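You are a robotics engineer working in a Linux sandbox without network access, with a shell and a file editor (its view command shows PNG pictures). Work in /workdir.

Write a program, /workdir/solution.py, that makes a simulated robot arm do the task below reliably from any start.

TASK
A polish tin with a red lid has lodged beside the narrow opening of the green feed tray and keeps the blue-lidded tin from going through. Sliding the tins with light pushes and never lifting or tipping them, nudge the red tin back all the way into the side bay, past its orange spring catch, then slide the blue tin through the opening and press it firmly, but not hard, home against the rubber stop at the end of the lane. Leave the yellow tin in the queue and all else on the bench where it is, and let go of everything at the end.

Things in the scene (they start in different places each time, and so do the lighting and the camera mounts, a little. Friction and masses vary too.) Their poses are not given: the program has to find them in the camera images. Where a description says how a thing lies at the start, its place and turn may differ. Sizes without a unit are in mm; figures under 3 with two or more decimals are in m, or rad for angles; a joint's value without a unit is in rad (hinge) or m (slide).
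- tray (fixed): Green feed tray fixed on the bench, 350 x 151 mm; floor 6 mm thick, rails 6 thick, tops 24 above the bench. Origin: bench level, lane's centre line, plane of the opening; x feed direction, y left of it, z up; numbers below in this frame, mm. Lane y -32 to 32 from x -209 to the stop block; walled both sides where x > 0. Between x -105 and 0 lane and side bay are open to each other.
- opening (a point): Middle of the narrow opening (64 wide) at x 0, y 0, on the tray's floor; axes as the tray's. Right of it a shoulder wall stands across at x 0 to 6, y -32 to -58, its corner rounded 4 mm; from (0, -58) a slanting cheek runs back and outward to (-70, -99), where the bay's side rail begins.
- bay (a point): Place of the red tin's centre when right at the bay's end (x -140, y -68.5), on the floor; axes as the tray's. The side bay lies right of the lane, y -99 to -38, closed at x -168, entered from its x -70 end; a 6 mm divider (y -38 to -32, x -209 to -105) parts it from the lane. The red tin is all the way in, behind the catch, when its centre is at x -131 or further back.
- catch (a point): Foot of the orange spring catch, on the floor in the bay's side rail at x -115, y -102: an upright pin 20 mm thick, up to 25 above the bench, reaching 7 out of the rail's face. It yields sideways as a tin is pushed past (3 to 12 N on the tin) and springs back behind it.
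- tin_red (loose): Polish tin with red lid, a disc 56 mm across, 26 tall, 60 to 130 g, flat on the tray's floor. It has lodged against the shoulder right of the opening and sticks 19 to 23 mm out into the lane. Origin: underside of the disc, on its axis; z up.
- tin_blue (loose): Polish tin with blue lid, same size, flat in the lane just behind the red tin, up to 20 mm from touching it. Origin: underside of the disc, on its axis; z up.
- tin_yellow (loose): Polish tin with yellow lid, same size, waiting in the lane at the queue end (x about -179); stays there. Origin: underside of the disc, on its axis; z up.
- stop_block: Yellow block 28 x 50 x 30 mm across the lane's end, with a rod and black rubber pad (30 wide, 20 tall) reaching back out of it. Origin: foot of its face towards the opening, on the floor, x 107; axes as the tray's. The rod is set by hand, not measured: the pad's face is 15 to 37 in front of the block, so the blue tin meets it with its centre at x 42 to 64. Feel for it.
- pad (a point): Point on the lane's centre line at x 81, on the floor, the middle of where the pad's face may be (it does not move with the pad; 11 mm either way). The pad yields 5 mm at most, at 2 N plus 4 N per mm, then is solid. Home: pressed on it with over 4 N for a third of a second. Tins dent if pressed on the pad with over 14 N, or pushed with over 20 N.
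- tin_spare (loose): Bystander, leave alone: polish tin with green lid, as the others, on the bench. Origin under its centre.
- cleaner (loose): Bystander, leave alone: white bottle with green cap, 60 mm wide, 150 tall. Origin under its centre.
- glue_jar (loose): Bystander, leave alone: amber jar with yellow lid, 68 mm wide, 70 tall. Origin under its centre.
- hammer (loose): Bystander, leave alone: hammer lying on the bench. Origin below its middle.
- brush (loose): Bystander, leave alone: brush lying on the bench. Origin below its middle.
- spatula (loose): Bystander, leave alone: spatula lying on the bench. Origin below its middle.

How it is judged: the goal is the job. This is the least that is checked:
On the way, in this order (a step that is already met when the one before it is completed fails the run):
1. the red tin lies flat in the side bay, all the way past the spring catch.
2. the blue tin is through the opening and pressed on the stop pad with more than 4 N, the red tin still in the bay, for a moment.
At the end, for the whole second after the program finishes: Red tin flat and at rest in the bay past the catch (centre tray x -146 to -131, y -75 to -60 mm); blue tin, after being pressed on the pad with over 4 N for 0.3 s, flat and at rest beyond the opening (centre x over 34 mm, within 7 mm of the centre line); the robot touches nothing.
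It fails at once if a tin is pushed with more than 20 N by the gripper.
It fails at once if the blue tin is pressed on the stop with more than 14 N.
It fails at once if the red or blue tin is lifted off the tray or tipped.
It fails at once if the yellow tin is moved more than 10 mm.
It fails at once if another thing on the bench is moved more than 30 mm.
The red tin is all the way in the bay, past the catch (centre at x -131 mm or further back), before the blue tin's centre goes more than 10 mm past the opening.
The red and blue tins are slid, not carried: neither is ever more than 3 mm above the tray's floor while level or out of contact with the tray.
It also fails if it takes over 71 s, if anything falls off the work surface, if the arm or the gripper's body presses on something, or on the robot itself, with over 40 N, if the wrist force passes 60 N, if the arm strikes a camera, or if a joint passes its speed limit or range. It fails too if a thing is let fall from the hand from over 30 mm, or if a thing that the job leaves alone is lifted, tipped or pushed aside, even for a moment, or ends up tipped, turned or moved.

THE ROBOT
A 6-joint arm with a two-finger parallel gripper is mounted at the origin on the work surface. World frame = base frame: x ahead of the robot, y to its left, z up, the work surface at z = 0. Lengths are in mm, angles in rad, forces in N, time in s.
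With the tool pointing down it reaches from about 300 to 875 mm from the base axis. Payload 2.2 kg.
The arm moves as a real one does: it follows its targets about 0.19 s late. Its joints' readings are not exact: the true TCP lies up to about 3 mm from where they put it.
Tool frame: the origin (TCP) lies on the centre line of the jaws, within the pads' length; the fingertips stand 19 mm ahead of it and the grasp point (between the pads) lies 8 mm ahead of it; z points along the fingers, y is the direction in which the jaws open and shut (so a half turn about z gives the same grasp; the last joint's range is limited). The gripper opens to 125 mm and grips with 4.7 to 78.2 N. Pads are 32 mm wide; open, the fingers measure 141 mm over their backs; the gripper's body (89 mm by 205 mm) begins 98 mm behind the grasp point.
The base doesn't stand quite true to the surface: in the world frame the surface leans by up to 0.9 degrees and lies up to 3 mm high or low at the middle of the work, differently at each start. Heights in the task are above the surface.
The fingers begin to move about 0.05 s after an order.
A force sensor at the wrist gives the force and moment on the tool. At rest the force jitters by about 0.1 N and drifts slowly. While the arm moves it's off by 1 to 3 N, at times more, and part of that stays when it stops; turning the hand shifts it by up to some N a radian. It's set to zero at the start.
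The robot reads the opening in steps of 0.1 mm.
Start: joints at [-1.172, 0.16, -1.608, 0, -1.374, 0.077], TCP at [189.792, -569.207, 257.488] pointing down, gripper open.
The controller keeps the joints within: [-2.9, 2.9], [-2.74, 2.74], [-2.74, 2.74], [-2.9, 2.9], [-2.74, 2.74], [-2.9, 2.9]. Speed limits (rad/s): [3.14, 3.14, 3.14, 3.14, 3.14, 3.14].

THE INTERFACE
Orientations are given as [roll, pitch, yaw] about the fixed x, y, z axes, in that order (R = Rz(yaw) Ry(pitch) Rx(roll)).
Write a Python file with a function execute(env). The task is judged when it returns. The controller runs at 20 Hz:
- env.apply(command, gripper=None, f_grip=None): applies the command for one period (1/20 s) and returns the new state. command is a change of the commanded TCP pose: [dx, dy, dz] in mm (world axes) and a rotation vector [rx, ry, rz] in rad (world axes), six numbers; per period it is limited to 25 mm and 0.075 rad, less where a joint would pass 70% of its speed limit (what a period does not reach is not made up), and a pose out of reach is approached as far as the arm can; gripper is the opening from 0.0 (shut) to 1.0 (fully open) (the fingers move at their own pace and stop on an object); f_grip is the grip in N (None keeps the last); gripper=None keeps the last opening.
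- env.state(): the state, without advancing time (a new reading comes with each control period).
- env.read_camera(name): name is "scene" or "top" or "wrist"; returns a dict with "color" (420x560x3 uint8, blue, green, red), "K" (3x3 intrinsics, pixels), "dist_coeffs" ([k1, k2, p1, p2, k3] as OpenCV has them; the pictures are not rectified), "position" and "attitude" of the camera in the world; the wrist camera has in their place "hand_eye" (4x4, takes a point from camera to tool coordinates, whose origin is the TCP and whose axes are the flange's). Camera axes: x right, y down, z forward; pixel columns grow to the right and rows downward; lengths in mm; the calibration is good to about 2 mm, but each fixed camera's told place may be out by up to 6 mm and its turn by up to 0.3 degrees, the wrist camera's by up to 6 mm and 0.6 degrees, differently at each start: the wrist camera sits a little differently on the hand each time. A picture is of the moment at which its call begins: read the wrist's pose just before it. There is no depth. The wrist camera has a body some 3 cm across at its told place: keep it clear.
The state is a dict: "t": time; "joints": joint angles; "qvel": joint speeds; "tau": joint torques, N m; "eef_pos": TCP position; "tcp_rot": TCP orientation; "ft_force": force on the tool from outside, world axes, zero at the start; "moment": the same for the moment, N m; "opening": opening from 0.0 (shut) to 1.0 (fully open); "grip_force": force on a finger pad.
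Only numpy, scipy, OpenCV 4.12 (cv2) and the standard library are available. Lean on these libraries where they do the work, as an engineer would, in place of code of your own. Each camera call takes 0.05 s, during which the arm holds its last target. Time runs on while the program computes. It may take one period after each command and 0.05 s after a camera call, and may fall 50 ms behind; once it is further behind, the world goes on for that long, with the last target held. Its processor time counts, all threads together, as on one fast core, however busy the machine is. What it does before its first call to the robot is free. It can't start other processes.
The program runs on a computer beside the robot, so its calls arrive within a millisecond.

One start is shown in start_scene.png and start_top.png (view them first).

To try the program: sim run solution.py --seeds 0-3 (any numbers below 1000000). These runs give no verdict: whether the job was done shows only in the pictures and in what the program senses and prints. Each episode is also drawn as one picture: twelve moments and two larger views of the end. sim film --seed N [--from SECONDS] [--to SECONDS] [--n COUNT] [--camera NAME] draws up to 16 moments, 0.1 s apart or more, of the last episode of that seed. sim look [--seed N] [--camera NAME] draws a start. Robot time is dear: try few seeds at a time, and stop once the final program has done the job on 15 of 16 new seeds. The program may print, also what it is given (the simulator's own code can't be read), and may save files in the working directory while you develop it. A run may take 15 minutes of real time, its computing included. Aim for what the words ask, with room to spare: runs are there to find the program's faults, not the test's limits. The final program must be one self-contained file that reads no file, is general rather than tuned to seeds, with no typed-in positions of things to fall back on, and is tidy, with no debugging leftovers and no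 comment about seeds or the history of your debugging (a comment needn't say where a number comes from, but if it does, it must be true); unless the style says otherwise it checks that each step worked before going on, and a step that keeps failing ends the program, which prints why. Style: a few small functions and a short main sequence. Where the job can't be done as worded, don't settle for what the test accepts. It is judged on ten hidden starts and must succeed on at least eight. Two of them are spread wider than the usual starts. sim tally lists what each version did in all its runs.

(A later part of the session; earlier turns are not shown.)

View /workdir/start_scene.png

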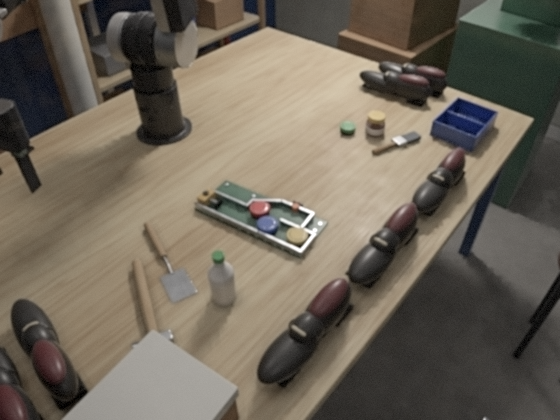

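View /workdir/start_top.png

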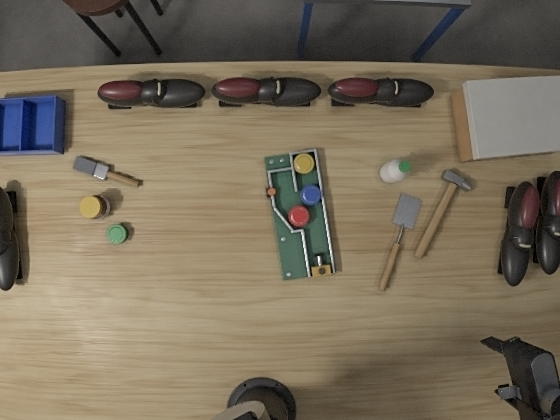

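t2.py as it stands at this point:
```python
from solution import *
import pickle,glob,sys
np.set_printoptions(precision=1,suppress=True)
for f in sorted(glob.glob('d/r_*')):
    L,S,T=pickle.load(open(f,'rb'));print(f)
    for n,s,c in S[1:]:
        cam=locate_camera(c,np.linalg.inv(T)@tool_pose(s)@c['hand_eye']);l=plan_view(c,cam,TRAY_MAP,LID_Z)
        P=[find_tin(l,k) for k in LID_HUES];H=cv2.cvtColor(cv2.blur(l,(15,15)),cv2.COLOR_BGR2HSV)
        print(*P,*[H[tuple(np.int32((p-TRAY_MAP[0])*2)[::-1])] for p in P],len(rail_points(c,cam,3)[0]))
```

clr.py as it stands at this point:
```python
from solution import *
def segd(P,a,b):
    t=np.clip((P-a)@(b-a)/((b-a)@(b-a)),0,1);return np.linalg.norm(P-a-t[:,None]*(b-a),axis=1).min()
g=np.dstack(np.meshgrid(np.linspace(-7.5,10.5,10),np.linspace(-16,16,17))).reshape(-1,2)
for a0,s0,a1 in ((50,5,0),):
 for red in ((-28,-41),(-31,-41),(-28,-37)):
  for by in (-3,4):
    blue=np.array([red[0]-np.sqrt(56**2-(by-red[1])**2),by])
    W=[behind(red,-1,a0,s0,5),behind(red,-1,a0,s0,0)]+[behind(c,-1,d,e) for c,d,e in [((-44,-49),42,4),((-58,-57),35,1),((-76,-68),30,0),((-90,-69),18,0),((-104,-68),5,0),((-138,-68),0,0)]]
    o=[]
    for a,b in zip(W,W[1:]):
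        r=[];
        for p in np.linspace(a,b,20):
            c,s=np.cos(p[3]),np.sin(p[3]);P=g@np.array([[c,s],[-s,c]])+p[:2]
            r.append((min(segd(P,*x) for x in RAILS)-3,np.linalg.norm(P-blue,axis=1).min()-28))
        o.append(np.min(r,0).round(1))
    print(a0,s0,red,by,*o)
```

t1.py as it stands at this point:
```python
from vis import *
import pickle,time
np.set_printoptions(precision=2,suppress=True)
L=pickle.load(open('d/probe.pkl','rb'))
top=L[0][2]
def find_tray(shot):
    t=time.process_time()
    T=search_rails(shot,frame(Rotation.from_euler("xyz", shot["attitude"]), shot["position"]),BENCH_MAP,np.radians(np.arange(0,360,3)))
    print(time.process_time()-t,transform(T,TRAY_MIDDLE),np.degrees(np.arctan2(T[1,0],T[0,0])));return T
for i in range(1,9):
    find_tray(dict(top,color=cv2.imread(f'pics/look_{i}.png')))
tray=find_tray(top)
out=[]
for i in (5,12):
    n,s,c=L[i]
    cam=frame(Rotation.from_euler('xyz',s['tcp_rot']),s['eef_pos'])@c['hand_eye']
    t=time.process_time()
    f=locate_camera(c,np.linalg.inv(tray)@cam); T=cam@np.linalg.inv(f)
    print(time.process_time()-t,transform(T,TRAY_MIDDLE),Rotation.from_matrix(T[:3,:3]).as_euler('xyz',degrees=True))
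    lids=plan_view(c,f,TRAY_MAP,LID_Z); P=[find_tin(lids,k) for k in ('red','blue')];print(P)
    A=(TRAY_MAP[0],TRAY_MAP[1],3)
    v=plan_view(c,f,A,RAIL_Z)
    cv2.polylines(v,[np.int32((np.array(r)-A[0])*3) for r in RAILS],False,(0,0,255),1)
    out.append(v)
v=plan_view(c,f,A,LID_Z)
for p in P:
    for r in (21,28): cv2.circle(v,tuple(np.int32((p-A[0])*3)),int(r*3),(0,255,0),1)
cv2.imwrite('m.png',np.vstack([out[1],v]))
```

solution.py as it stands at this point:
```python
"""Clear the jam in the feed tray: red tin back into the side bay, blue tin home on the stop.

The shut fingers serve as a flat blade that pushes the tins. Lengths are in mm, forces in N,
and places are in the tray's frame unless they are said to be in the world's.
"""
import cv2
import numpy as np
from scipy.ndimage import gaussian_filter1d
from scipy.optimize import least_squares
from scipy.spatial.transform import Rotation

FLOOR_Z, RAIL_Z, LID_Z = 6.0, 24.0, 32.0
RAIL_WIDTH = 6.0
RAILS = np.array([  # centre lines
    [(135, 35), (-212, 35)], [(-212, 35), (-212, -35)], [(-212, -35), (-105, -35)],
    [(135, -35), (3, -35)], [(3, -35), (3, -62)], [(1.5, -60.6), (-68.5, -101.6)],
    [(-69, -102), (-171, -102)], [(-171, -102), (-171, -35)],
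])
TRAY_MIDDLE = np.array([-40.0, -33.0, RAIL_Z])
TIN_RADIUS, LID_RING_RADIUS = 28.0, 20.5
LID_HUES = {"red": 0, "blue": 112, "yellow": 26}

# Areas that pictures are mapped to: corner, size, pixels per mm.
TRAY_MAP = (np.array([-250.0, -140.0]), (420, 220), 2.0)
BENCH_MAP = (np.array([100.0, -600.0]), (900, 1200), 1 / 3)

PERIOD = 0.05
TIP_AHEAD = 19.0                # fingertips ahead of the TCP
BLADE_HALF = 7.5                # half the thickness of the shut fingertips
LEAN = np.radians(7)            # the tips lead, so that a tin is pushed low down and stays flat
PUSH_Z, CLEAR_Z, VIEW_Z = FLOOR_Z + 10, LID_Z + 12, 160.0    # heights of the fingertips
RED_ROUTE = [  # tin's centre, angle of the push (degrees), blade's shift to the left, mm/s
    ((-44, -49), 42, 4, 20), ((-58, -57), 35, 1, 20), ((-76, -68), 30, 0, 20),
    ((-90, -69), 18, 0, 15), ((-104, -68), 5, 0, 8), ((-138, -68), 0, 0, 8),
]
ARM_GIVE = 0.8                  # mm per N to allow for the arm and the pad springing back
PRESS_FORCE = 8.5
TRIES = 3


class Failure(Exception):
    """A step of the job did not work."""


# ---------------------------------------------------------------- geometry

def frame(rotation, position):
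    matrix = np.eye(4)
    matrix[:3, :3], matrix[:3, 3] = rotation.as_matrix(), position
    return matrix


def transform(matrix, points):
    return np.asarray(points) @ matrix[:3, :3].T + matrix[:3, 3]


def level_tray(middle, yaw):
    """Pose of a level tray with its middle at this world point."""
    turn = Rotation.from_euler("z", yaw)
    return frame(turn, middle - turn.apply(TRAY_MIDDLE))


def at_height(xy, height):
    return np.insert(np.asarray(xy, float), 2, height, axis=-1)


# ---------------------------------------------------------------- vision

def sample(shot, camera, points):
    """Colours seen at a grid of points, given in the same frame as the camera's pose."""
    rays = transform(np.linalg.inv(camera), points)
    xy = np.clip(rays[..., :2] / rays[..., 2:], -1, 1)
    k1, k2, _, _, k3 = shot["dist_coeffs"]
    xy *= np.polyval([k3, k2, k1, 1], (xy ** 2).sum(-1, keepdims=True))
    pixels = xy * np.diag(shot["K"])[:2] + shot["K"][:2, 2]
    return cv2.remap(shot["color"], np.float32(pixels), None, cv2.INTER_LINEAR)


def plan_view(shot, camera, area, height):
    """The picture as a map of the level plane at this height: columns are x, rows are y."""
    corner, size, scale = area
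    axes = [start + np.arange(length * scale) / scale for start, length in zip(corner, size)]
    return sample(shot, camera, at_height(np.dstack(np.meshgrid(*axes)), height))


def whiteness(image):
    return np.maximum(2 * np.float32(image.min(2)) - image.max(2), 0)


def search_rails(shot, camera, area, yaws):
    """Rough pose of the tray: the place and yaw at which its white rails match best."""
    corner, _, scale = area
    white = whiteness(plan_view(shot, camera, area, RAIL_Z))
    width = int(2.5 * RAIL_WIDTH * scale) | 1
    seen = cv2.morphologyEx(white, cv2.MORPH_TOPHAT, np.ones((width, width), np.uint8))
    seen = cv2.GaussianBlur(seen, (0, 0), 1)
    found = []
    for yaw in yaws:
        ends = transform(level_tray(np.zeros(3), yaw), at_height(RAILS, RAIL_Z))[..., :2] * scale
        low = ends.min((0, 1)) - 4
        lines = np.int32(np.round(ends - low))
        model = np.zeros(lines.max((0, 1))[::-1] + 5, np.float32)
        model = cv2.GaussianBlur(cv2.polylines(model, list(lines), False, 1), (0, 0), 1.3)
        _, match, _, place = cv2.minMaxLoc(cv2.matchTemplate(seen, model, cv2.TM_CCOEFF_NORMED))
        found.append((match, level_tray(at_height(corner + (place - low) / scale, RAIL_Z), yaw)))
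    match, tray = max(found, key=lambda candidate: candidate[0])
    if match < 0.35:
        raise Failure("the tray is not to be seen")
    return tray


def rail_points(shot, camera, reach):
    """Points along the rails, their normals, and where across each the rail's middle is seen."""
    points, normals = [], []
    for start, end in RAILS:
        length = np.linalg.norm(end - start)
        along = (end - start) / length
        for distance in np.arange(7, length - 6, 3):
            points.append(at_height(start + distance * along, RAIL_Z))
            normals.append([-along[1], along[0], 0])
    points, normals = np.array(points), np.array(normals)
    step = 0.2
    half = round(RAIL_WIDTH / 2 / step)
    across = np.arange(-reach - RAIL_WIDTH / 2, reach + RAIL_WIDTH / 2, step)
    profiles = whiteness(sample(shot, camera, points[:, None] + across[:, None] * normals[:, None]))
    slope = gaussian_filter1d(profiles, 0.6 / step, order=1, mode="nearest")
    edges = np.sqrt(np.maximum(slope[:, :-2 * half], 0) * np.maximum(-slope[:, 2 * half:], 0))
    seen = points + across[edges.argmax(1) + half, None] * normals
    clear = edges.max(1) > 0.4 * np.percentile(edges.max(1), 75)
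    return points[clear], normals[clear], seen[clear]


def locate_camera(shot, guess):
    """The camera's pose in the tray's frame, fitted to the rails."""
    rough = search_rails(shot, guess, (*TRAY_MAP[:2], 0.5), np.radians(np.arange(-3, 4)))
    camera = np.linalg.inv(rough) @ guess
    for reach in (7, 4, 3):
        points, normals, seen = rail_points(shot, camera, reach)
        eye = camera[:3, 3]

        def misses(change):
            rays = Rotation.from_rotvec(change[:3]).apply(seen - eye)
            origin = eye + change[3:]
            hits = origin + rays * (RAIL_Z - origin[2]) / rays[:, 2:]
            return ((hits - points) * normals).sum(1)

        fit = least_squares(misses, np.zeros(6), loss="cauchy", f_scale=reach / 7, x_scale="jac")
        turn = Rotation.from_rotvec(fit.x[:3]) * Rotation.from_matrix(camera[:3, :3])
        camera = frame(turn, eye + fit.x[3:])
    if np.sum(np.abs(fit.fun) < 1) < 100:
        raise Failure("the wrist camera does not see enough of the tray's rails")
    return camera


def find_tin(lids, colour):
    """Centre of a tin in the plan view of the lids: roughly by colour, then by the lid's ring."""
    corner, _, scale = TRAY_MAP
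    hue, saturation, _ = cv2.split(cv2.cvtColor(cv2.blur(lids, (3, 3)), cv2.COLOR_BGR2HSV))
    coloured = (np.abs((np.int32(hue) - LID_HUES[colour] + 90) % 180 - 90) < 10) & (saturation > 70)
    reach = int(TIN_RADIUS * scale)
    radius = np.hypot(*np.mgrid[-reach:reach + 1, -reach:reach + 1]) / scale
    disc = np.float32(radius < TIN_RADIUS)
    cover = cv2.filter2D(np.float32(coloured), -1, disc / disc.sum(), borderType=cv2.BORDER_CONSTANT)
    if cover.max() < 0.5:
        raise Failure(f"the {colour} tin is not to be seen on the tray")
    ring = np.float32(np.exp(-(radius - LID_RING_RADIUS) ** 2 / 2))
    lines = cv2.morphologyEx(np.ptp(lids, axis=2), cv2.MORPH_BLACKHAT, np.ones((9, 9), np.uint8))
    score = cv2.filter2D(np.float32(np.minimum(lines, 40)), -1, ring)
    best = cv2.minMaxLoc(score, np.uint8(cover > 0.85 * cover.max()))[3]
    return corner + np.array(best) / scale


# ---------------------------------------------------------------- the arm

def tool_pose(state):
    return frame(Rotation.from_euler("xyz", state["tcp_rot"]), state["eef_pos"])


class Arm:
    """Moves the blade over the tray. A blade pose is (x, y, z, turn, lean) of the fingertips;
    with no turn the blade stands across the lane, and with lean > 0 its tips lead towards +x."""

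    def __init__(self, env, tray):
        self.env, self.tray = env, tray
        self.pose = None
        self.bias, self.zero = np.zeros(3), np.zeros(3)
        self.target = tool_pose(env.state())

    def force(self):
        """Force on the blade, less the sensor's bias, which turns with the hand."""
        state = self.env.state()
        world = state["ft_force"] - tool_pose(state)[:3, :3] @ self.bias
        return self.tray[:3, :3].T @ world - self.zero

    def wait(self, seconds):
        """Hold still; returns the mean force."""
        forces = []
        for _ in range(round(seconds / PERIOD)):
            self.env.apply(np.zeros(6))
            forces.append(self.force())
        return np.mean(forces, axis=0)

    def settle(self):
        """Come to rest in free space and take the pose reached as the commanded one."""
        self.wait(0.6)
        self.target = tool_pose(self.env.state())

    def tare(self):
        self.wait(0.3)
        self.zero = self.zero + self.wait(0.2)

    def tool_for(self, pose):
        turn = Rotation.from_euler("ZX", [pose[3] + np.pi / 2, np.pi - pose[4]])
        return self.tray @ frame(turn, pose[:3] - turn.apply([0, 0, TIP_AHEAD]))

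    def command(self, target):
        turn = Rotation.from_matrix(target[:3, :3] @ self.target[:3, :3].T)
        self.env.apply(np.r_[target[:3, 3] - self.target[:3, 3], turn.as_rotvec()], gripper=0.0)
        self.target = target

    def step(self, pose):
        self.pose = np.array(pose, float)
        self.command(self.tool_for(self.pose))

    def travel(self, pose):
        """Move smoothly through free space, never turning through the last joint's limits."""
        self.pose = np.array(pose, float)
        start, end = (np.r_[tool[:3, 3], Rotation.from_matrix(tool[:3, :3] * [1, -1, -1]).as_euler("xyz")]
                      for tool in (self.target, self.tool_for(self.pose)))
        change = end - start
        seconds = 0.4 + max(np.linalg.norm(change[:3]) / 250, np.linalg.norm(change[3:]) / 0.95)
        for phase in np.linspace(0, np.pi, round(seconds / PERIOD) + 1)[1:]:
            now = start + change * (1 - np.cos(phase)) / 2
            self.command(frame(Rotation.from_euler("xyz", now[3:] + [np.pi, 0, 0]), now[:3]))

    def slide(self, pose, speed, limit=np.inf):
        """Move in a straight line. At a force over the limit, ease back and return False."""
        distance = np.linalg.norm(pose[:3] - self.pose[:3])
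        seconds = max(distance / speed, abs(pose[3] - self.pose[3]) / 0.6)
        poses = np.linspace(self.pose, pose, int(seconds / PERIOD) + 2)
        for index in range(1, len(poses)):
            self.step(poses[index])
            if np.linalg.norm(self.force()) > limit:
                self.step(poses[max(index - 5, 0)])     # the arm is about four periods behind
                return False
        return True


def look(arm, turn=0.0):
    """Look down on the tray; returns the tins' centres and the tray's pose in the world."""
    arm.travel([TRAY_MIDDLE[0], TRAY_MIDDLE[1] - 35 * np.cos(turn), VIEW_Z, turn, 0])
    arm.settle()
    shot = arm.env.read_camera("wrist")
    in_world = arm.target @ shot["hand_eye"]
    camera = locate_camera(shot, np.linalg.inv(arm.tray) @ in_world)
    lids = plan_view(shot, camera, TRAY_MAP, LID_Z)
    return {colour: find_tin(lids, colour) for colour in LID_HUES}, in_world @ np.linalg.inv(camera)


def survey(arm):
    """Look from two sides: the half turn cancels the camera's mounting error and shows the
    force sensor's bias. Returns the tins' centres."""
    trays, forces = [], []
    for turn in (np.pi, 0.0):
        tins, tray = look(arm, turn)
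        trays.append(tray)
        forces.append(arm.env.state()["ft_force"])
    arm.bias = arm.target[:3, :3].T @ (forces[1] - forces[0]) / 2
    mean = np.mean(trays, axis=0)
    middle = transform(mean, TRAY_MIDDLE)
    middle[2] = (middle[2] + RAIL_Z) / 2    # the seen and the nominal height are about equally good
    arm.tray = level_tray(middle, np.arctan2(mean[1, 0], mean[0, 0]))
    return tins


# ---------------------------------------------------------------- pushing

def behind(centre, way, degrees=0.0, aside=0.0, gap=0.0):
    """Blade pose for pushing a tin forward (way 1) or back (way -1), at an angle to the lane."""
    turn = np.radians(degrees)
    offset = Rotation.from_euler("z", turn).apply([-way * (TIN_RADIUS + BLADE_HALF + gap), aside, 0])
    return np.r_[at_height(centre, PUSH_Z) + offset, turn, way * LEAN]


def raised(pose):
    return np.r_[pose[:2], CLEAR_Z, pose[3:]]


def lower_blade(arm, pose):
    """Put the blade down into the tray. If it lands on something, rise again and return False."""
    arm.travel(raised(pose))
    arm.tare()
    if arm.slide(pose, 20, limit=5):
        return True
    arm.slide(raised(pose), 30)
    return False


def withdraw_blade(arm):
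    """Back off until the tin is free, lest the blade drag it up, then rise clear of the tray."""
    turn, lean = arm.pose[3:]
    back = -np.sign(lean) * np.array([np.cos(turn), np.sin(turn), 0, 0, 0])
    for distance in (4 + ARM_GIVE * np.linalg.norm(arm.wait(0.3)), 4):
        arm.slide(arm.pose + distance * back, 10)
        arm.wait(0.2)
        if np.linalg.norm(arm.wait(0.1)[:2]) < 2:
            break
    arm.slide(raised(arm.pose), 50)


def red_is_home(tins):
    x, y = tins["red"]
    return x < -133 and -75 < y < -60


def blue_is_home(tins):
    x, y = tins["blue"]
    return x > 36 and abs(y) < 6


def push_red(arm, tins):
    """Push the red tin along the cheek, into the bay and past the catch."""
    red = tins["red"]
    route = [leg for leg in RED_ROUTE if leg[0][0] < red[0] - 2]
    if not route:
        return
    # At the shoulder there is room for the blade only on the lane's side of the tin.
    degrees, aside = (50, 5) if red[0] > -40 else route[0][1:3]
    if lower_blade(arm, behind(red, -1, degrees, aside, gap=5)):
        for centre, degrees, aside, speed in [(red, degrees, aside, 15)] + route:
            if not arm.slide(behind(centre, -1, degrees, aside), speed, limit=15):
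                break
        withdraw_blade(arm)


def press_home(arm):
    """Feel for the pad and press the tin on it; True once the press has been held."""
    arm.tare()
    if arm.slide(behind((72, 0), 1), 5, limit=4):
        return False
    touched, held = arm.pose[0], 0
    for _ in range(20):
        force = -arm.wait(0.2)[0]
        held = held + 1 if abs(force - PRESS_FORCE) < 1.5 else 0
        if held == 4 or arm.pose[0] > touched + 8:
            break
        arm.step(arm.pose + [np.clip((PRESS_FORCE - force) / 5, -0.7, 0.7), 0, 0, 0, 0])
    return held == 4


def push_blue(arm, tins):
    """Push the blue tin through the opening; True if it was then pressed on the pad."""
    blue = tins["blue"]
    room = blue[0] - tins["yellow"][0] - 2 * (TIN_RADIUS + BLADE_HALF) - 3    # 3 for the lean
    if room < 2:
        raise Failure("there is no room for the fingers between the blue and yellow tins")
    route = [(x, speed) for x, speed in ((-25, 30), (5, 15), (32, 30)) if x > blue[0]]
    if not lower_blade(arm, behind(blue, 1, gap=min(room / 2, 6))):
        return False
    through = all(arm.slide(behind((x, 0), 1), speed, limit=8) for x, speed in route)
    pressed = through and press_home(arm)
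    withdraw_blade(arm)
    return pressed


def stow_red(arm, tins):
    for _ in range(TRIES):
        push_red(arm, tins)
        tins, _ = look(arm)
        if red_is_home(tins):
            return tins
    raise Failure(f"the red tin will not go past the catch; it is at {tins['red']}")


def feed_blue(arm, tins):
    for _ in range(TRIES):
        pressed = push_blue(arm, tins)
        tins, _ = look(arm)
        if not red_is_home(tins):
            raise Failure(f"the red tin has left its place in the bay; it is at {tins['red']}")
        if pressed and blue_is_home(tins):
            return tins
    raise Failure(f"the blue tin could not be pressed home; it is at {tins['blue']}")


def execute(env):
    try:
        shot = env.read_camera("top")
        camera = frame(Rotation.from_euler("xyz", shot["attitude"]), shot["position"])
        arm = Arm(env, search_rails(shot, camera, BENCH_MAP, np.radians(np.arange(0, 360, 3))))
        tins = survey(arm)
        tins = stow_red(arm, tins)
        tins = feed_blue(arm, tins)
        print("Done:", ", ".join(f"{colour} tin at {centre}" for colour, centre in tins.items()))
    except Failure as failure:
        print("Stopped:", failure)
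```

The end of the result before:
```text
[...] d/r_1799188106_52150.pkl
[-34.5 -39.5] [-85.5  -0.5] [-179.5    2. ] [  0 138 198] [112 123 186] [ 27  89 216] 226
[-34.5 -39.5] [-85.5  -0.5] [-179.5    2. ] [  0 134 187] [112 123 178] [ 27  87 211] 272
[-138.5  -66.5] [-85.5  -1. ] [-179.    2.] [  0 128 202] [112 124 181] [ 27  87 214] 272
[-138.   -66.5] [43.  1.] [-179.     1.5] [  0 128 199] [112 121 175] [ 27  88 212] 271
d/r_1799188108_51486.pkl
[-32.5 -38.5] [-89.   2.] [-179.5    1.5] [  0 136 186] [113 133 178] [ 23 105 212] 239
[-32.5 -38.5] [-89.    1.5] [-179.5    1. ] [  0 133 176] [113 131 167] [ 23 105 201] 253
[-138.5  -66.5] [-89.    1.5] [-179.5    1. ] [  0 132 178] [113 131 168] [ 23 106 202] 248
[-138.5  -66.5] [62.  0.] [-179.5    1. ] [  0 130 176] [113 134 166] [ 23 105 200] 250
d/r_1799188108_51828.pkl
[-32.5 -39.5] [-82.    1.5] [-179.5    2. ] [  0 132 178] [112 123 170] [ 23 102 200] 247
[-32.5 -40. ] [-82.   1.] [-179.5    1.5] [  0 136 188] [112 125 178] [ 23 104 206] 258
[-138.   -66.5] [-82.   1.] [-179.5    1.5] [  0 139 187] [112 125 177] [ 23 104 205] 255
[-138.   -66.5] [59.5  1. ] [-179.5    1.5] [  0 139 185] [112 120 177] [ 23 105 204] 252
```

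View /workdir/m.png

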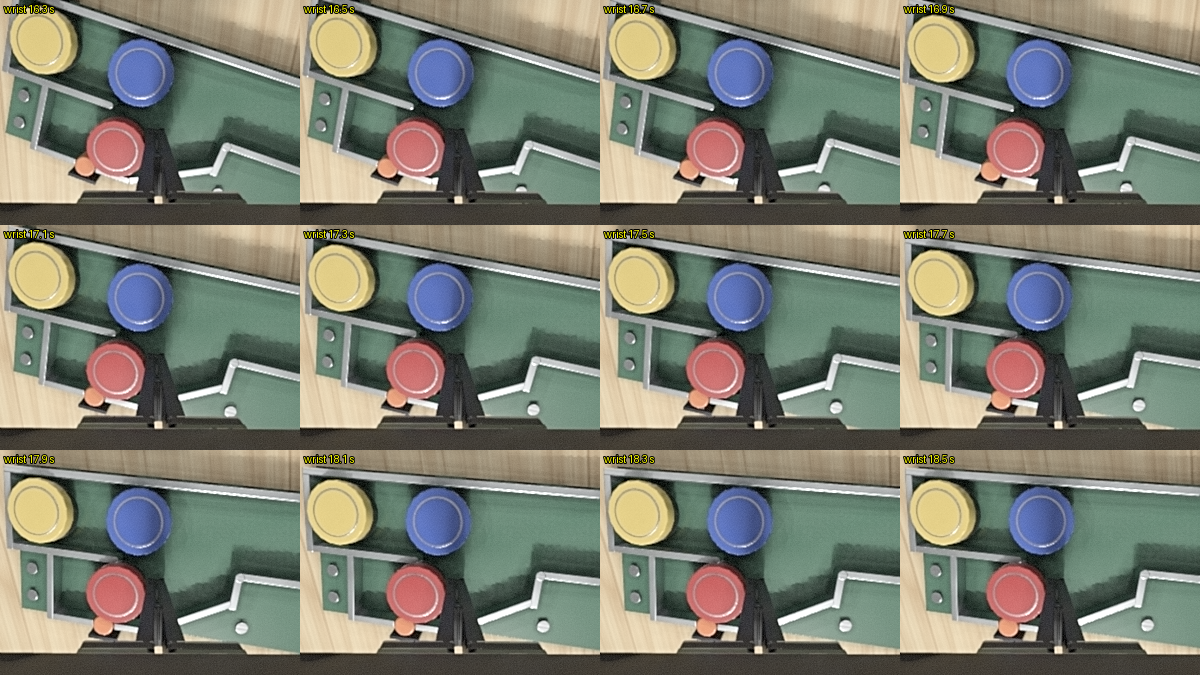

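```bash
cd /workdir; python3 - <<'E'
s=open('solution.py').read()
def rep(a,b):
    global s
    assert s.count(a)==1,a
    s=s.replace(a,b)
a=s.index('    ((-44, -49)'); b=s.index(']\nARM_GIVE')
s=s[:a]+'''    ((-44, -49), 42, 4, 20), ((-58, -57), 33, 1, 20), ((-75, -66), 21, 2, 20),
    ((-90, -69), 5, 6, 15), ((-104, -67), 0, 3, 8), ((-137.5, -67), 0, 0, 8),
'''+s[b:]
rep(" - 3    # 3 for the lean","")
rep('''    if not lower_blade(arm, behind(blue, 1, gap=min(room / 2, 6))):
''','''    start = behind(blue, 1, gap=min(room / 2, 5))
    if room < 12:
        start[4] = 0.0      # upright, the blade needs less room
    if not lower_blade(arm, start):
''')
rep('''    if cover.max() < 0.5:''','''    y, x = np.indices(cover.shape) / scale + corner[::-1, None, None]
    cover *= (x > -190) & (x < 80) & (y > -80) & (y < 12)    # where a centre can be, with a margin
    if cover.max() < 0.5:''')
rep('"yellow": 26','"yellow": 24')
rep('(saturation > 70)','(saturation > 55)')
rep(', borderType=cv2.BORDER_CONSTANT','')
open('solution.py','w').write(s)
s=open('clr.py').read()
a=s.index('[behind(c,-1,d,e)');b=s.index('\n',a)
open('clr.py','w').write(s[:a]+'[behind(c,-1,d,e) for c,d,e,_ in RED_ROUTE]'+s[b:])
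E
python3 clr.py; python3 t2.py | tail -10
cat > scan.py <<'E'
from solution import *
import subprocess,pickle
np.set_printoptions(precision=0,suppress=True)
top=pickle.load(open('d/probe.pkl','rb'))[0][2]
cam=frame(Rotation.from_euler("xyz", top["attitude"]), top["position"])
for s in range(10,70):
    p=subprocess.run(f'sim look --seed {s} --camera top',shell=True,capture_output=True,text=True).stdout.split()[-1]
    c=dict(top,color=cv2.imread(p))
    try:
        T=search_rails(c,cam,BENCH_MAP,np.radians(np.arange(0,360,3)))
        l=plan_view(c,np.linalg.inv(T)@cam,TRAY_MAP,LID_Z);P=[find_tin(l,k) for k in LID_HUES]
        print(s,transform(T,TRAY_MIDDLE)[:2],round(np.degrees(np.arctan2(T[1,0],T[0,0]))%360),*P,'rb %.0f by %.0f'%(np.linalg.norm(P[0]-P[1]),P[1][0]-P[2][0]))
    except Failure as e: print(s,e)
E
python3 scan.py
```

```text
50 5 (-28, -41) -3 [ 6.5 15.2] [6.  6.8] [4.9 6.3] [9.7 7.2] [ 7.3 10.7] [ 7.3 14. ] [10.3 17. ]
50 5 (-28, -41) 4 [6.5 8.6] [6.  3.5] [4.9 3.5] [9.7 8. ] [ 7.3 14.5] [ 7.3 20.2] [10.3 24. ]
50 5 (-31, -41) -3 [ 8.3 15.2] [6.  9.7] [4.9 8.8] [9.7 9.3] [ 7.3 11.9] [ 7.3 14.4] [10.3 17. ]
50 5 (-31, -41) 4 [8.3 8.6] [6.  5.9] [4.9 5.9] [9.7 9.6] [ 7.3 15.5] [ 7.3 20.5] [10.3 24. ]
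50 5 (-28, -37) -3 [10.2 18.4] [ 6. 10.] [4.9 9.2] [9.7 9.6] [ 7.3 12. ] [ 7.3 14.5] [10.3 17. ]
50 5 (-28, -37) 4 [10.2 12.5] [6.  7.4] [4.9 7.4] [ 9.7 10.6] [ 7.3 16.2] [ 7.3 20.6] [10.3 24. ]
d/r_1799188108_51486.pkl
[-32.5 -38.5] [-89.   2.] [-179.5    1.5] [  0 136 186] [113 133 178] [ 23 105 212] 239
[-32.5 -38.5] [-89.    1.5] [-179.5    1. ] [  0 133 176] [113 131 167] [ 23 105 201] 253
[-138.5  -66.5] [-89.    1.5] [-179.5    1. ] [  0 132 178] [113 131 168] [ 23 106 202] 248
[-138.5  -66.5] [62.  0.] [-179.5    1. ] [  0 130 176] [113 134 166] [ 23 105 200] 250
d/r_1799188108_51828.pkl
[-32.5 -39.5] [-82.    1.5] [-179.5    2. ] [  0 132 178] [112 123 170] [ 23 102 200] 247
[-32.5 -40. ] [-82.   1.] [-179.5    1.5] [  0 136 188] [112 125 178] [ 23 104 206] 258
[-138.   -66.5] [-82.   1.] [-179.5    1.5] [  0 139 187] [112 125 177] [ 23 104 205] 255
[-138.   -66.5] [59.5  1. ] [-179.5    1.5] [  0 139 185] [112 120 177] [ 23 105 204] 252
10 [ 617. -106.] 165 [-42. -32.] [-80.  -4.] [-176.  -11.] rb 48 by 96
11 [ 595. -115.] 186 [-40. -30.] [-78.  -2.] [-180.   -7.] rb 47 by 102
12 [561. 141.] 168 [-39. -34.] [-72.  -2.] [-190.   -8.] rb 46 by 118
13 [637. -47.] 171 [-46. -31.] [-76.   0.] [-190.   12.] rb 43 by 113
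14 [608.  67.] 192 [-40. -33.] [-76.  -4.] [-178.  -10.] rb 47 by 101
15 [605. -80.] 162 [-26. -34.] [-90.   4.] [-190.   12.] rb 74 by 100
16 [ 548. -149.] 192 [-35. -44.] [-91.   0.] [-185.  -10.] rb 71 by 94
17 [629. -46.] 174 [-32.   2.] [-74.   2.] [-190.  -10.] rb 42 by 116
18 [632. -49.] 165 [-36. -44.] [-78.  -2.] [-189.    4.] rb 59 by 111
19 [626. -16.] 165 [-24.   9.] [-80.   4.] [-184.   -8.] rb 57 by 103
20 [ 596. -100.] 180 [-43. -32.] [-76.  -4.] [-184.  -12.] rb 44 by 108
21 [596. -55.] 165 [-38. -31.] [-74.  -2.] [-189.    8.] rb 46 by 116
22 [ 619. -160.] 186 [-34.   2.] [-80.   3.] [-190.   -6.] rb 46 by 110
23 [602.  11.] 165 [-42. -32.] [-78.  -4.] [-190.   -9.] rb 45 by 112
24 [ 557. -100.] 177 [6. 4.] [-82.  11.] [-190.  -12.] rb 89 by 107
25 [ 623. -124.] 177 [-28. -47.] [-82.  -4.] [-189.   12.] rb 69 by 106
26 [640. -97.] 186 [-37. -30.] [-76.  -1.] [-188.    2.] rb 49 by 113
27 [658. -17.] 171 [-41. -42.] [-88.   0.] [-190.   12.] rb 63 by 101
28 [665.  37.] 162 [-46. -34.] [-80.  -5.] [-190.  -11.] rb 44 by 110
29 [586. -41.] 171 [-42. -33.] [-76.  -4.] [-190.   10.] rb 44 by 114
30 [598. -19.] 186 [-14.  -2.] [-87.  -3.] [-189.    6.] rb 73 by 102
31 [569.  53.] 177 [-40. -33.] [-73.  -4.] [-183.  -13.] rb 43 by 110
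32 [629. -34.] 174 [-27.  -2.] [-83.  -1.] [-178.  -10.] rb 56 by 94
33 [646. -80.] 171 [-22. -31.] [-82.  -7.] [-190.   12.] rb 65 by 107
34 [584.  23.] 183 [-46. -31.] [-82.  -4.] [-183.   12.] rb 45 by 101
35 [555. -96.] 195 [-74. -52.] [-82.  -8.] [-182.   12.] rb 44 by 100
36 [611. -73.] 177 [-40. -32.] [-79.  -4.] [-190.   -2.] rb 48 by 110
37 [610.  86.] 186 [-46. -34.] [-85.  -8.] [-184.    5.] rb 46 by 100
38 [ 632. -124.] 183 [-36. -36.] [-94.   0.] [-190.   12.] rb 69 by 96
39 [590. 107.] 174 [-2.  4.] [-78.   8.] [-190.   -3.] rb 76 by 112
40 [611.  53.] 165 [-22. -39.] [-78.  -2.] [-190.  -10.] rb 67 by 112
41 [656. 106.] 192 [-27. -42.] [-86.   4.] [-190.   -8.] rb 75 by 103
42 [595.   2.] 186 [-41. -31.] [-80.  -4.] [-189.   -5.] rb 47 by 109
43 [621. -67.] 189 [-20. -45.] [-86.   2.] [-186.  -16.] rb 81 by 100
44 [588. -73.] 198 [-44. -30.] [-77.  -2.] [-190.    0.] rb 44 by 112
45 [ 621. -112.] 189 [-24. -46.] [-79.  -4.] [-178.  -14.] rb 70 by 100
46 [ 587. -124.] 183 [-31. -37.] [-83.   8.] [-186.  -10.] rb 69 by 104
47 [672.  66.] 168 [-26. -30.] [-78.   7.] [-190.   -8.] rb 65 by 111
48 [631. -91.] 186 [-27.  -6.] [-71.   1.] [-190.   -6.] rb 45 by 118
49 [620.  13.] 192 [-24. -46.] [-89.   2.] [-190.    8.] rb 80 by 100
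50 [588. 102.] 195 [-42. -30.] [-79.  -3.] [-188.    8.] rb 46 by 109
51 [645. -99.] 168 [-40. -32.] [-78.  -4.] [-190.    6.] rb 48 by 111
52 [569. -44.] 162 [-28. -29.] [-93.   3.] [-188.    7.] rb 72 by 96
53 [615. -33.] 195 [-45. -32.] [-74.  -2.] [-181.  -12.] rb 42 by 106
54 [602.  86.] 183 [-42. -30.] [-73.  -0.] [-190.  -12.] rb 44 by 116
55 [619.  52.] 171 [-23. -42.] [-82.   0.] [-188.   -2.] rb 73 by 106
56 [594.   5.] 189 [-40. -32.] [-76.  -2.] [-190.   -4.] rb 48 by 113
57 [599.  80.] 174 [-40. -30.] [-82.  12.] [-184.   -6.] rb 59 by 103
58 [543. 150.] 168 [-22. -38.] [-78.   0.] [-190.   -4.] rb 68 by 112
59 [638.  -7.] 174 [-24. -36.] [-79.   7.] [-190.   -9.] rb 70 by 110
60 [642.  48.] 195 [-30. -29.] [-85.   2.] [-190.  -11.] rb 64 by 104
61 [574.  53.] 186 [-42. -30.] [-93.  11.] [-190.    7.] rb 65 by 96
62 [589.  29.] 186 [-43. -42.] [-88.  -2.] [-190.  -10.] rb 60 by 102
63 [584. 203.] 180 [-37. -42.] [-78.  -1.] [-190.   12.] rb 58 by 111
64 [ 596. -118.] 174 [-36. -48.] [-90.  -2.] [-189.    6.] rb 71 by 100
65 [624.  81.] 168 [-40. -43.] [-96.  10.] [-190.   10.] rb 78 by 94
66 [593.  53.] 183 [-40. -31.] [-86.  -1.] [-186.  -12.] rb 54 by 100
67 [ 589. -137.] 171 [-42. -47.] [-97.  12.] [-185.   12.] rb 80 by 88
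68 [604. 134.] 186 [-30. -37.] [-77.  -4.] [-190.   -8.] rb 57 by 112
69 [592.  -1.] 186 [-36. -44.] [-89.  -8.] [-190.   12.] rb 64 by 100
```

```bash
cd /workdir; cat > t3.py <<'E'
from solution import *
import subprocess,pickle
top=pickle.load(open('d/probe.pkl','rb'))[0][2]
cam=frame(Rotation.from_euler("xyz", top["attitude"]), top["position"])
mm=cv2.minMaxLoc;out=[]
for s in (24,17):
    p=subprocess.run(f'sim look --seed {s} --camera top',shell=True,capture_output=True,text=True).stdout.split()[-1]
    c=dict(top,color=cv2.imread(p));cv2.minMaxLoc=mm
    T=search_rails(c,cam,BENCH_MAP,np.radians(np.arange(0,360,3)))
    l=plan_view(c,np.linalg.inv(T)@cam,TRAY_MAP,LID_Z);v=l.copy()
    def f(a,m):
        r=mm(a,m);v[m>0]=255;print(r[3],m[r[3][::-1]],np.unravel_index((a*m).argmax(),a.shape)[::-1],m.sum());return r
    cv2.minMaxLoc=f
    [find_tin(l,k) for k in LID_HUES];out.append(v)
cv2.imwrite('m.png',np.vstack(out))
E
python3 t3.py
```

View /workdir/m.png

```text
(513, 287) 1 (np.int64(513), np.int64(287)) 1226
(335, 302) 1 (np.int64(335), np.int64(302)) 885
(121, 256) 1 (np.int64(121), np.int64(256)) 2125
(436, 283) 1 (np.int64(436), np.int64(283)) 1346
(352, 283) 1 (np.int64(352), np.int64(283)) 1208
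(121, 261) 1 (np.int64(121), np.int64(261)) 1812
```

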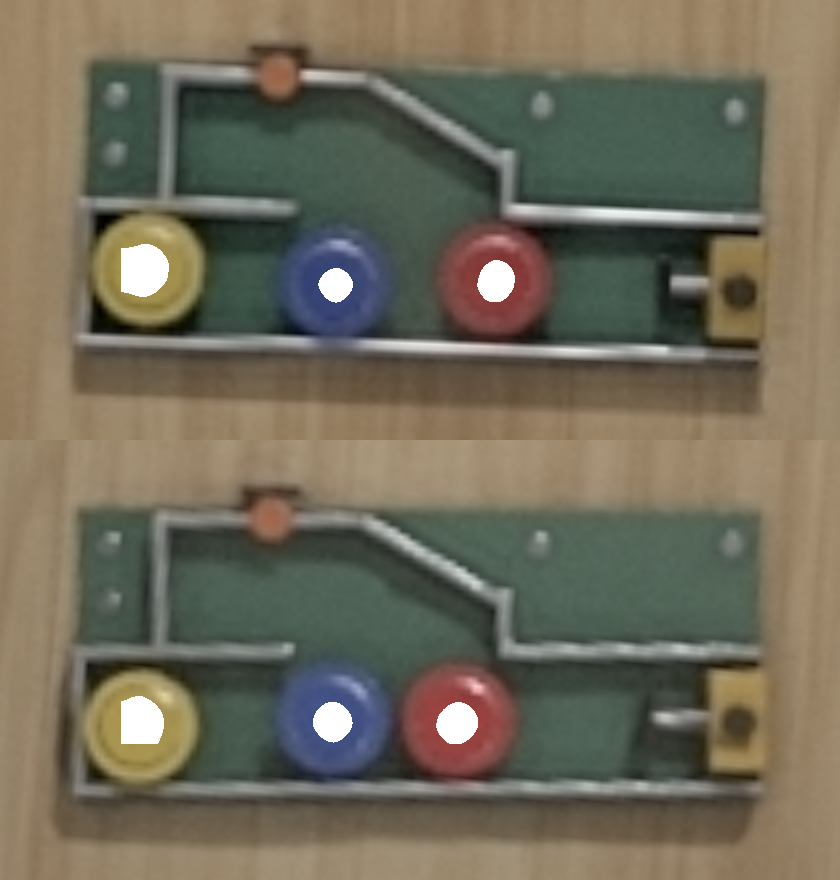

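```bash
cd /workdir; cat > scan.py <<'E'
from solution import *
import subprocess,pickle,os
np.set_printoptions(precision=0,suppress=True)
top=pickle.load(open('d/probe.pkl','rb'))[0][2]
cam=frame(Rotation.from_euler("xyz", top["attitude"]), top["position"])
mm=cv2.minMaxLoc
cv2.minMaxLoc=lambda a,m=None: mm(a) if m is None else (0,0,0,np.argwhere(m).mean(0)[::-1])
out=[]
for s in range(5,200):
    p=subprocess.run(f'sim look --seed {s} --camera top',shell=True,capture_output=True,text=True).stdout.split()[-1]
    c=dict(top,color=cv2.imread(p))
    try:
        T=search_rails(c,cam,BENCH_MAP,np.radians(np.arange(0,360,3)))
        l=plan_view(c,locate_camera(c,np.linalg.inv(T)@cam),TRAY_MAP,LID_Z);P=[find_tin(l,k) for k in LID_HUES]
        odd=np.linalg.norm(P[0]-[-33,-39])>7
        if odd or P[1][0]<-92 or P[1][0]>-73 or abs(P[1][1])>5: print(s,transform(T,TRAY_MIDDLE)[:2],round(np.degrees(np.arctan2(T[1,0],T[0,0]))%360),*P,'ODD'*int(odd))
        if odd: out.append(cv2.putText(cv2.resize(l,(336,176)),str(s),(2,15),0,.6,(0,0,0),2))
    except Failure as e: print(s,e)
print(len(out))
while len(out)%5: out.append(out[0]*0)
cv2.imwrite('m.png',np.vstack([np.hstack(out[i:i+5]) for i in range(0,len(out),5)]))
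E
python3 scan.py
```

View /workdir/m.png

```text
9 [575.  82.] 192 [-9. -3.] [-90.   3.] [-179.    1.] ODD
17 [629. -46.] 174 [-21.   2.] [-83.   1.] [-179.    1.] ODD
19 [626. -16.] 165 [-20.   2.] [-88.   4.] [-179.    0.] ODD
22 [ 619. -160.] 186 [-24.  -3.] [-91.   2.] [-180.   -1.] ODD
24 [ 557. -100.] 177 [-3.  1.] [-84.   4.] [-180.   -1.] ODD
30 [598. -19.] 186 [-16.   2.] [-86.   3.] [-178.    0.] ODD
32 [629. -34.] 174 [-17.  -5.] [-82.   3.] [-180.    1.] ODD
35 [555. -96.] 195 [-73. -61.] [-81.   3.] [-177.   -0.] ODD
39 [590. 107.] 174 [-9. -1.] [-79.   4.] [-180.   -0.] ODD
48 [631. -91.] 186 [-17.  -6.] [-82.   3.] [-180.    0.] ODD
76 [628.   5.] 186 [-79. -68.] [-88.   1.] [-180.   -0.] ODD
80 [ 608. -163.] 183 [33. -0.] [-83.   2.] [-179.   -0.] ODD
81 [ 610. -142.] 186 [-15.   1.] [-88.   0.] [-178.    0.] ODD
113 [590.  -7.] 183 [-8. -1.] [-91.   4.] [-179.   -1.] ODD
114 [ 562. -181.] 186 [-12.  -4.] [-80.   1.] [-180.   -1.] ODD
121 [569.  80.] 183 [-10.  -2.] [-88.   2.] [-177.   -0.] ODD
128 [638. -25.] 177 [-15.  -3.] [-91.   4.] [-179.    1.] ODD
130 [590.  14.] 174 [-10.  -2.] [-83.   2.] [-180.   -1.] ODD
152 [ 620. -127.] 183 [-22.  -6.] [-87.   3.] [-180.    1.] ODD
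167 [591. -61.] 189 [-19.  -7.] [-84.   4.] [-181.   -1.] ODD
186 [586. 140.] 186 [-18.  -6.] [-85.   3.] [-178.   -0.] ODD
189 [648.  92.] 198 [-18. -10.] [-90.   2.] [-180.   -2.] ODD
193 [650. -37.] 165 [-20.  -1.] [-85.   4.] [-179.   -0.] ODD
197 [650.  80.] 183 [-26. -11.] [-93.  -0.] [-179.   -2.] ODD
24
```

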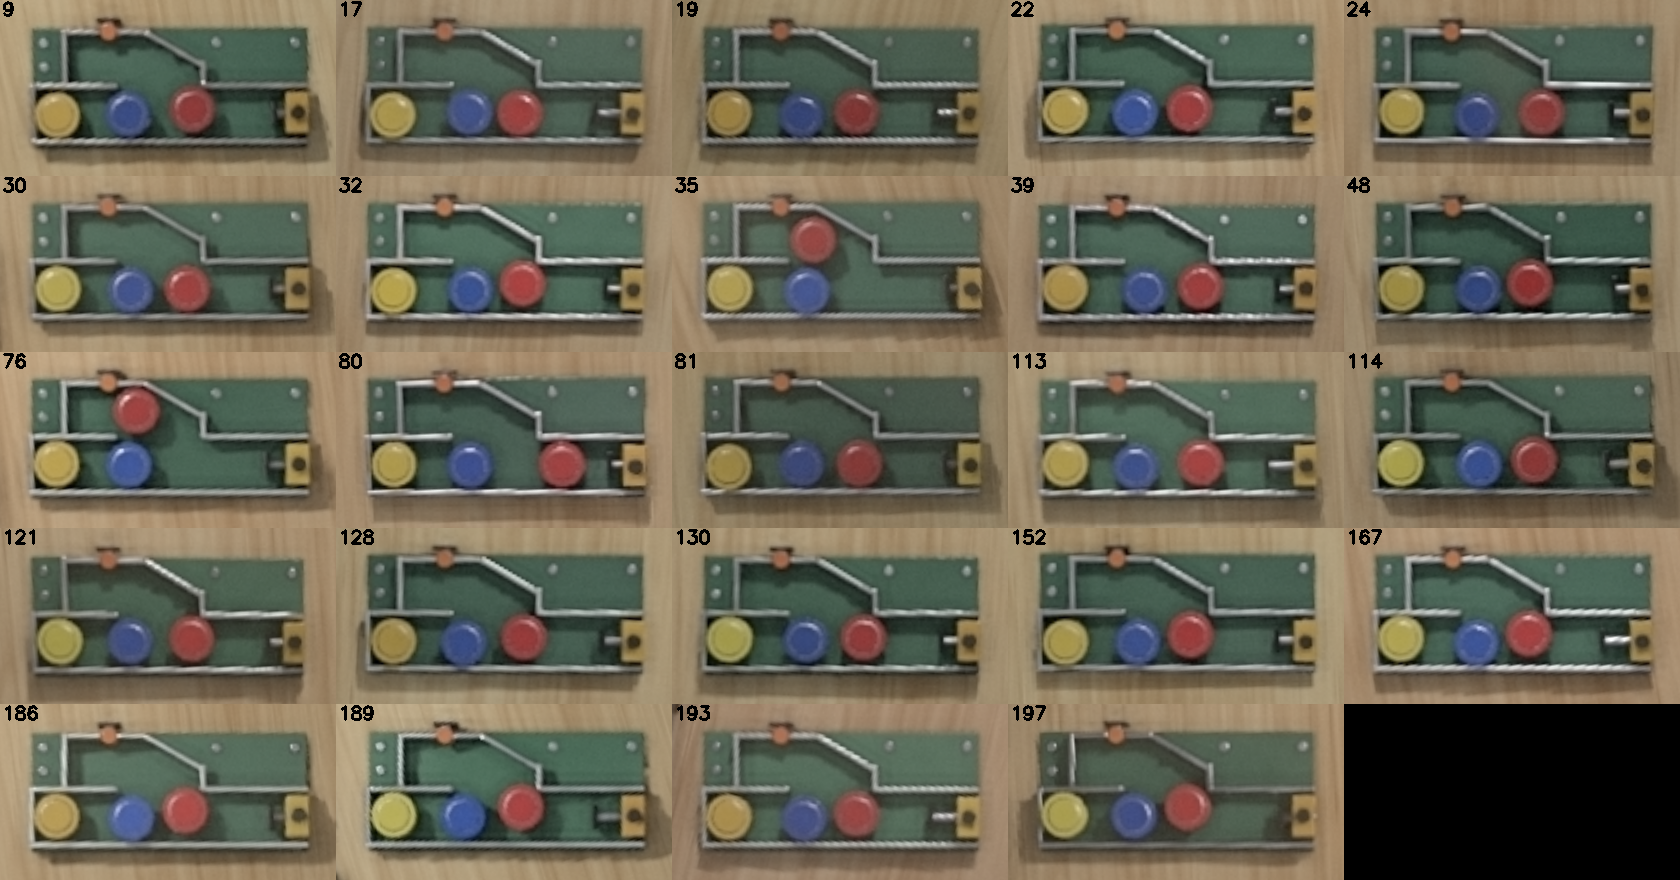

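```bash
cd /workdir; python3 - <<'E'
s=open('solution.py').read()
def rep(a,b):
    global s
    assert s.count(a)==1,a
    s=s.replace(a,b)
a=s.index('def push_red'); b=s.index('def press_home')
s=s[:a]+'''def steepest_push(centre):
    """The steepest angle (degrees) at which a tin in the lane can be pushed back and to the right
    with the blade clear of the left rail and the tin clear of the shoulder's corner."""
    heel = np.array([TIN_RADIUS + NUDGE_GAP + 2 * BLADE_HALF + 2, BLADE_WIDTH / 2 + NUDGE_ASIDE])
    room = LANE_HALF - 3 - centre[1]
    by_rail = np.arcsin(min(room / np.linalg.norm(heel), 1)) - np.arctan2(heel[1], heel[0])
    away = centre - SHOULDER_CORNER
    by_corner = np.arctan2(away[1], away[0]) - np.arcsin(min((TIN_RADIUS + 5) / np.linalg.norm(away), 1))
    return np.degrees(min(by_rail, by_corner))


def route_out_of_lane(centre):
    """Blade poses and speeds that work a tin from the lane over to the cheek. The blade turns
    only between straight nudges, as it would otherwise drag the tin along the lane."""
    def nudge(start, end, degrees):
        return [(behind(place, -1, degrees, NUDGE_ASIDE, gap), 20)
                for place, gap in ((start, NUDGE_GAP), (end, 0), (end, NUDGE_GAP))]

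    route = [(behind(centre, -1, steepest_push(centre) - 4, NUDGE_ASIDE, NUDGE_GAP + 1), 20)]
    while centre[1] > -19:
        degrees = steepest_push(centre)
        heading = -np.array([np.cos(np.radians(degrees)), np.sin(np.radians(degrees))])
        end = centre + max(9, centre[0]) * heading
        route += nudge(centre, end, degrees)
        centre = end
    x = min(centre[0] - 5, RED_PATH[0, 0])
    end = np.array([x, np.interp(-x, -RED_PATH[:, 0], RED_PATH[:, 1])])
    return route + nudge(centre, end, np.degrees(np.arctan2(*(centre - end)[::-1])))[:2]


def route_into_bay(centre):
    """Blade poses and speeds that take a tin along the cheek, into the bay and past the catch."""
    degrees = np.interp(centre[0], [-104, -80, -40], [0, 27, 50])   # leaves room to put the blade down
    route = [(behind(centre, -1, degrees, 5, gap), 15) for gap in (5, 0)]
    ahead = [*RED_PATH[:-1][RED_PATH[:-1, 0] < centre[0] - 8], RED_PATH[-1]]
    return route + [(behind((x, y), -1, degrees, aside), speed) for x, y, degrees, aside, speed in ahead]


def push_red(arm, tins):
    """Push the red tin one stage on: out of the lane if it is in it, else into the bay."""
    red = tins["red"]
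    (start, _), *route = route_out_of_lane(red) if red[1] > -30 else route_into_bay(red)
    if lower_blade(arm, start):
        for pose, speed in route:
            if not arm.slide(pose, speed, limit=15):
                break
        withdraw_blade(arm)


'''+s[b:]
a=s.index('RED_ROUTE = ['); b=s.index('ARM_GIVE =')
s=s[:a]+'''RED_PATH = np.array([  # tin's x and y, angle of the push (degrees), blade's shift to the left, mm/s
    (-32, -39, 50, 5, 20), (-44, -49, 42, 4, 20), (-58, -57, 33, 1, 20), (-75, -66, 21, 2, 20),
    (-90, -69, 5, 6, 15), (-104, -67, 0, 3, 10), (-137.5, -67, 0, 0, 10),
])
NUDGE_GAP, NUDGE_ASIDE = 3.0, -10.0     # blade's distance between nudges, and its shift to the left
'''+s[b:]
rep("BLADE_HALF = 7.5 ","BLADE_WIDTH = 32.0\nBLADE_HALF = 7.5 ")
rep("RAIL_WIDTH = 6.0\n","RAIL_WIDTH, LANE_HALF = 6.0, 32.0\nSHOULDER_CORNER = np.array([4.0, -36.0])    # centre of its 4 mm rounding\n")
rep("(32, 30)","(34, 30)")
rep("/ 5, -0.7, 0.7)","/ 4, -1, 1)")
rep("    for _ in range(TRIES):\n        push_red","    for _ in range(TRIES + 1):\n        push_red")
open('solution.py','w').write(s)
s=open('clr.py').read()
s=s[:s.index('for a0')].replace('10.5','9.2')+'''
for red,blue in [((-21,2),(-83,1)),((-3,1),(-84,4)),((33,0),(-83,0)),((-18,-10),(-90,2)),((-26,-11),(-93,0)),((-28,-25),(-80,0)),((-73,-61),(-81,3)),((-79,-71),(-88,1)),((-60,-60),(-80,0)),((-45,-50),(-80,0)),((-92,-71),(-80,0)),((-100,-67),(-80,0)),((-31,-41),(-72,3)),((-132,-66),(-80,0))]:
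    red=np.array(red,float);R=route_out_of_lane(red) if red[1]>-30 else route_into_bay(red);r=[];T=0
    for (a,_),(b,v) in zip(R,R[1:]):
        T+=max(np.linalg.norm((a-b)[:2])/v,abs(a-b)[3]/.6)
        for p in np.linspace(a,b,20):
            c,s=np.cos(p[3]),np.sin(p[3]);P=g@np.array([[c,s],[-s,c]])+p[:2]
            r.append((min(segd(P,*x) for x in RAILS)-3,np.linalg.norm(P-blue,axis=1).min()-28))
    print(red,np.min(r,0).round(1),round(T,1),(p[:2]-35.5*np.array([c,s])+10*np.array([-s,c])).round(),[round(np.degrees(a[3])) for a,_ in R[1::3]])
'''
open('clr.py','w').write(s)
E
python3 clr.py
```

```text
[-21.   2.] [3.1 2.8] 6.9 [-54. -55.] [27, 33, 41, 53, 82]
[-3.  1.] [ 3.1 25.1] 5.9 [-35. -41.] [28, 35, 43, 57, 75]
[33.  0.] [ 3.3 25.9] 8.4 [-33. -40.] [6, 8, 36, 38, 59, 73]
[-18. -10.] [ 3.2 33.2] 3.5 [-33. -40.] [47, 63, 72]
[-26. -11.] [ 3.2 28.3] 3.7 [-40. -46.] [49, 68, 76]
[-28. -25.] [ 8.1 23.5] 1.2 [-33. -40.] [71]
[-73. -61.] [ 7.8 10. ] 6.7 [-138.  -57.] [31, 0]
[-79. -71.] [ 7.8 19.1] 5.8 [-138.  -57.] [28, 0]
[-60. -60.] [ 7.8 10.9] 7.0 [-138.  -57.] [38, 0]
[-45. -50.] [ 7.8 13.5] 7.9 [-138.  -57.] [47, 5]
[-92. -71.] [10.3 17.2] 4.9 [-138.  -57.] [14]
[-100.  -67.] [11.2 16.3] 4.1 [-138.  -57.] [4]
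[-31. -41.] [ 5.4 11.8] 8.7 [-138.  -57.] [50, 21, 0]
[-132.  -66.] [ 7.  17.1] 1.1 [-138.  -57.] [0]
```

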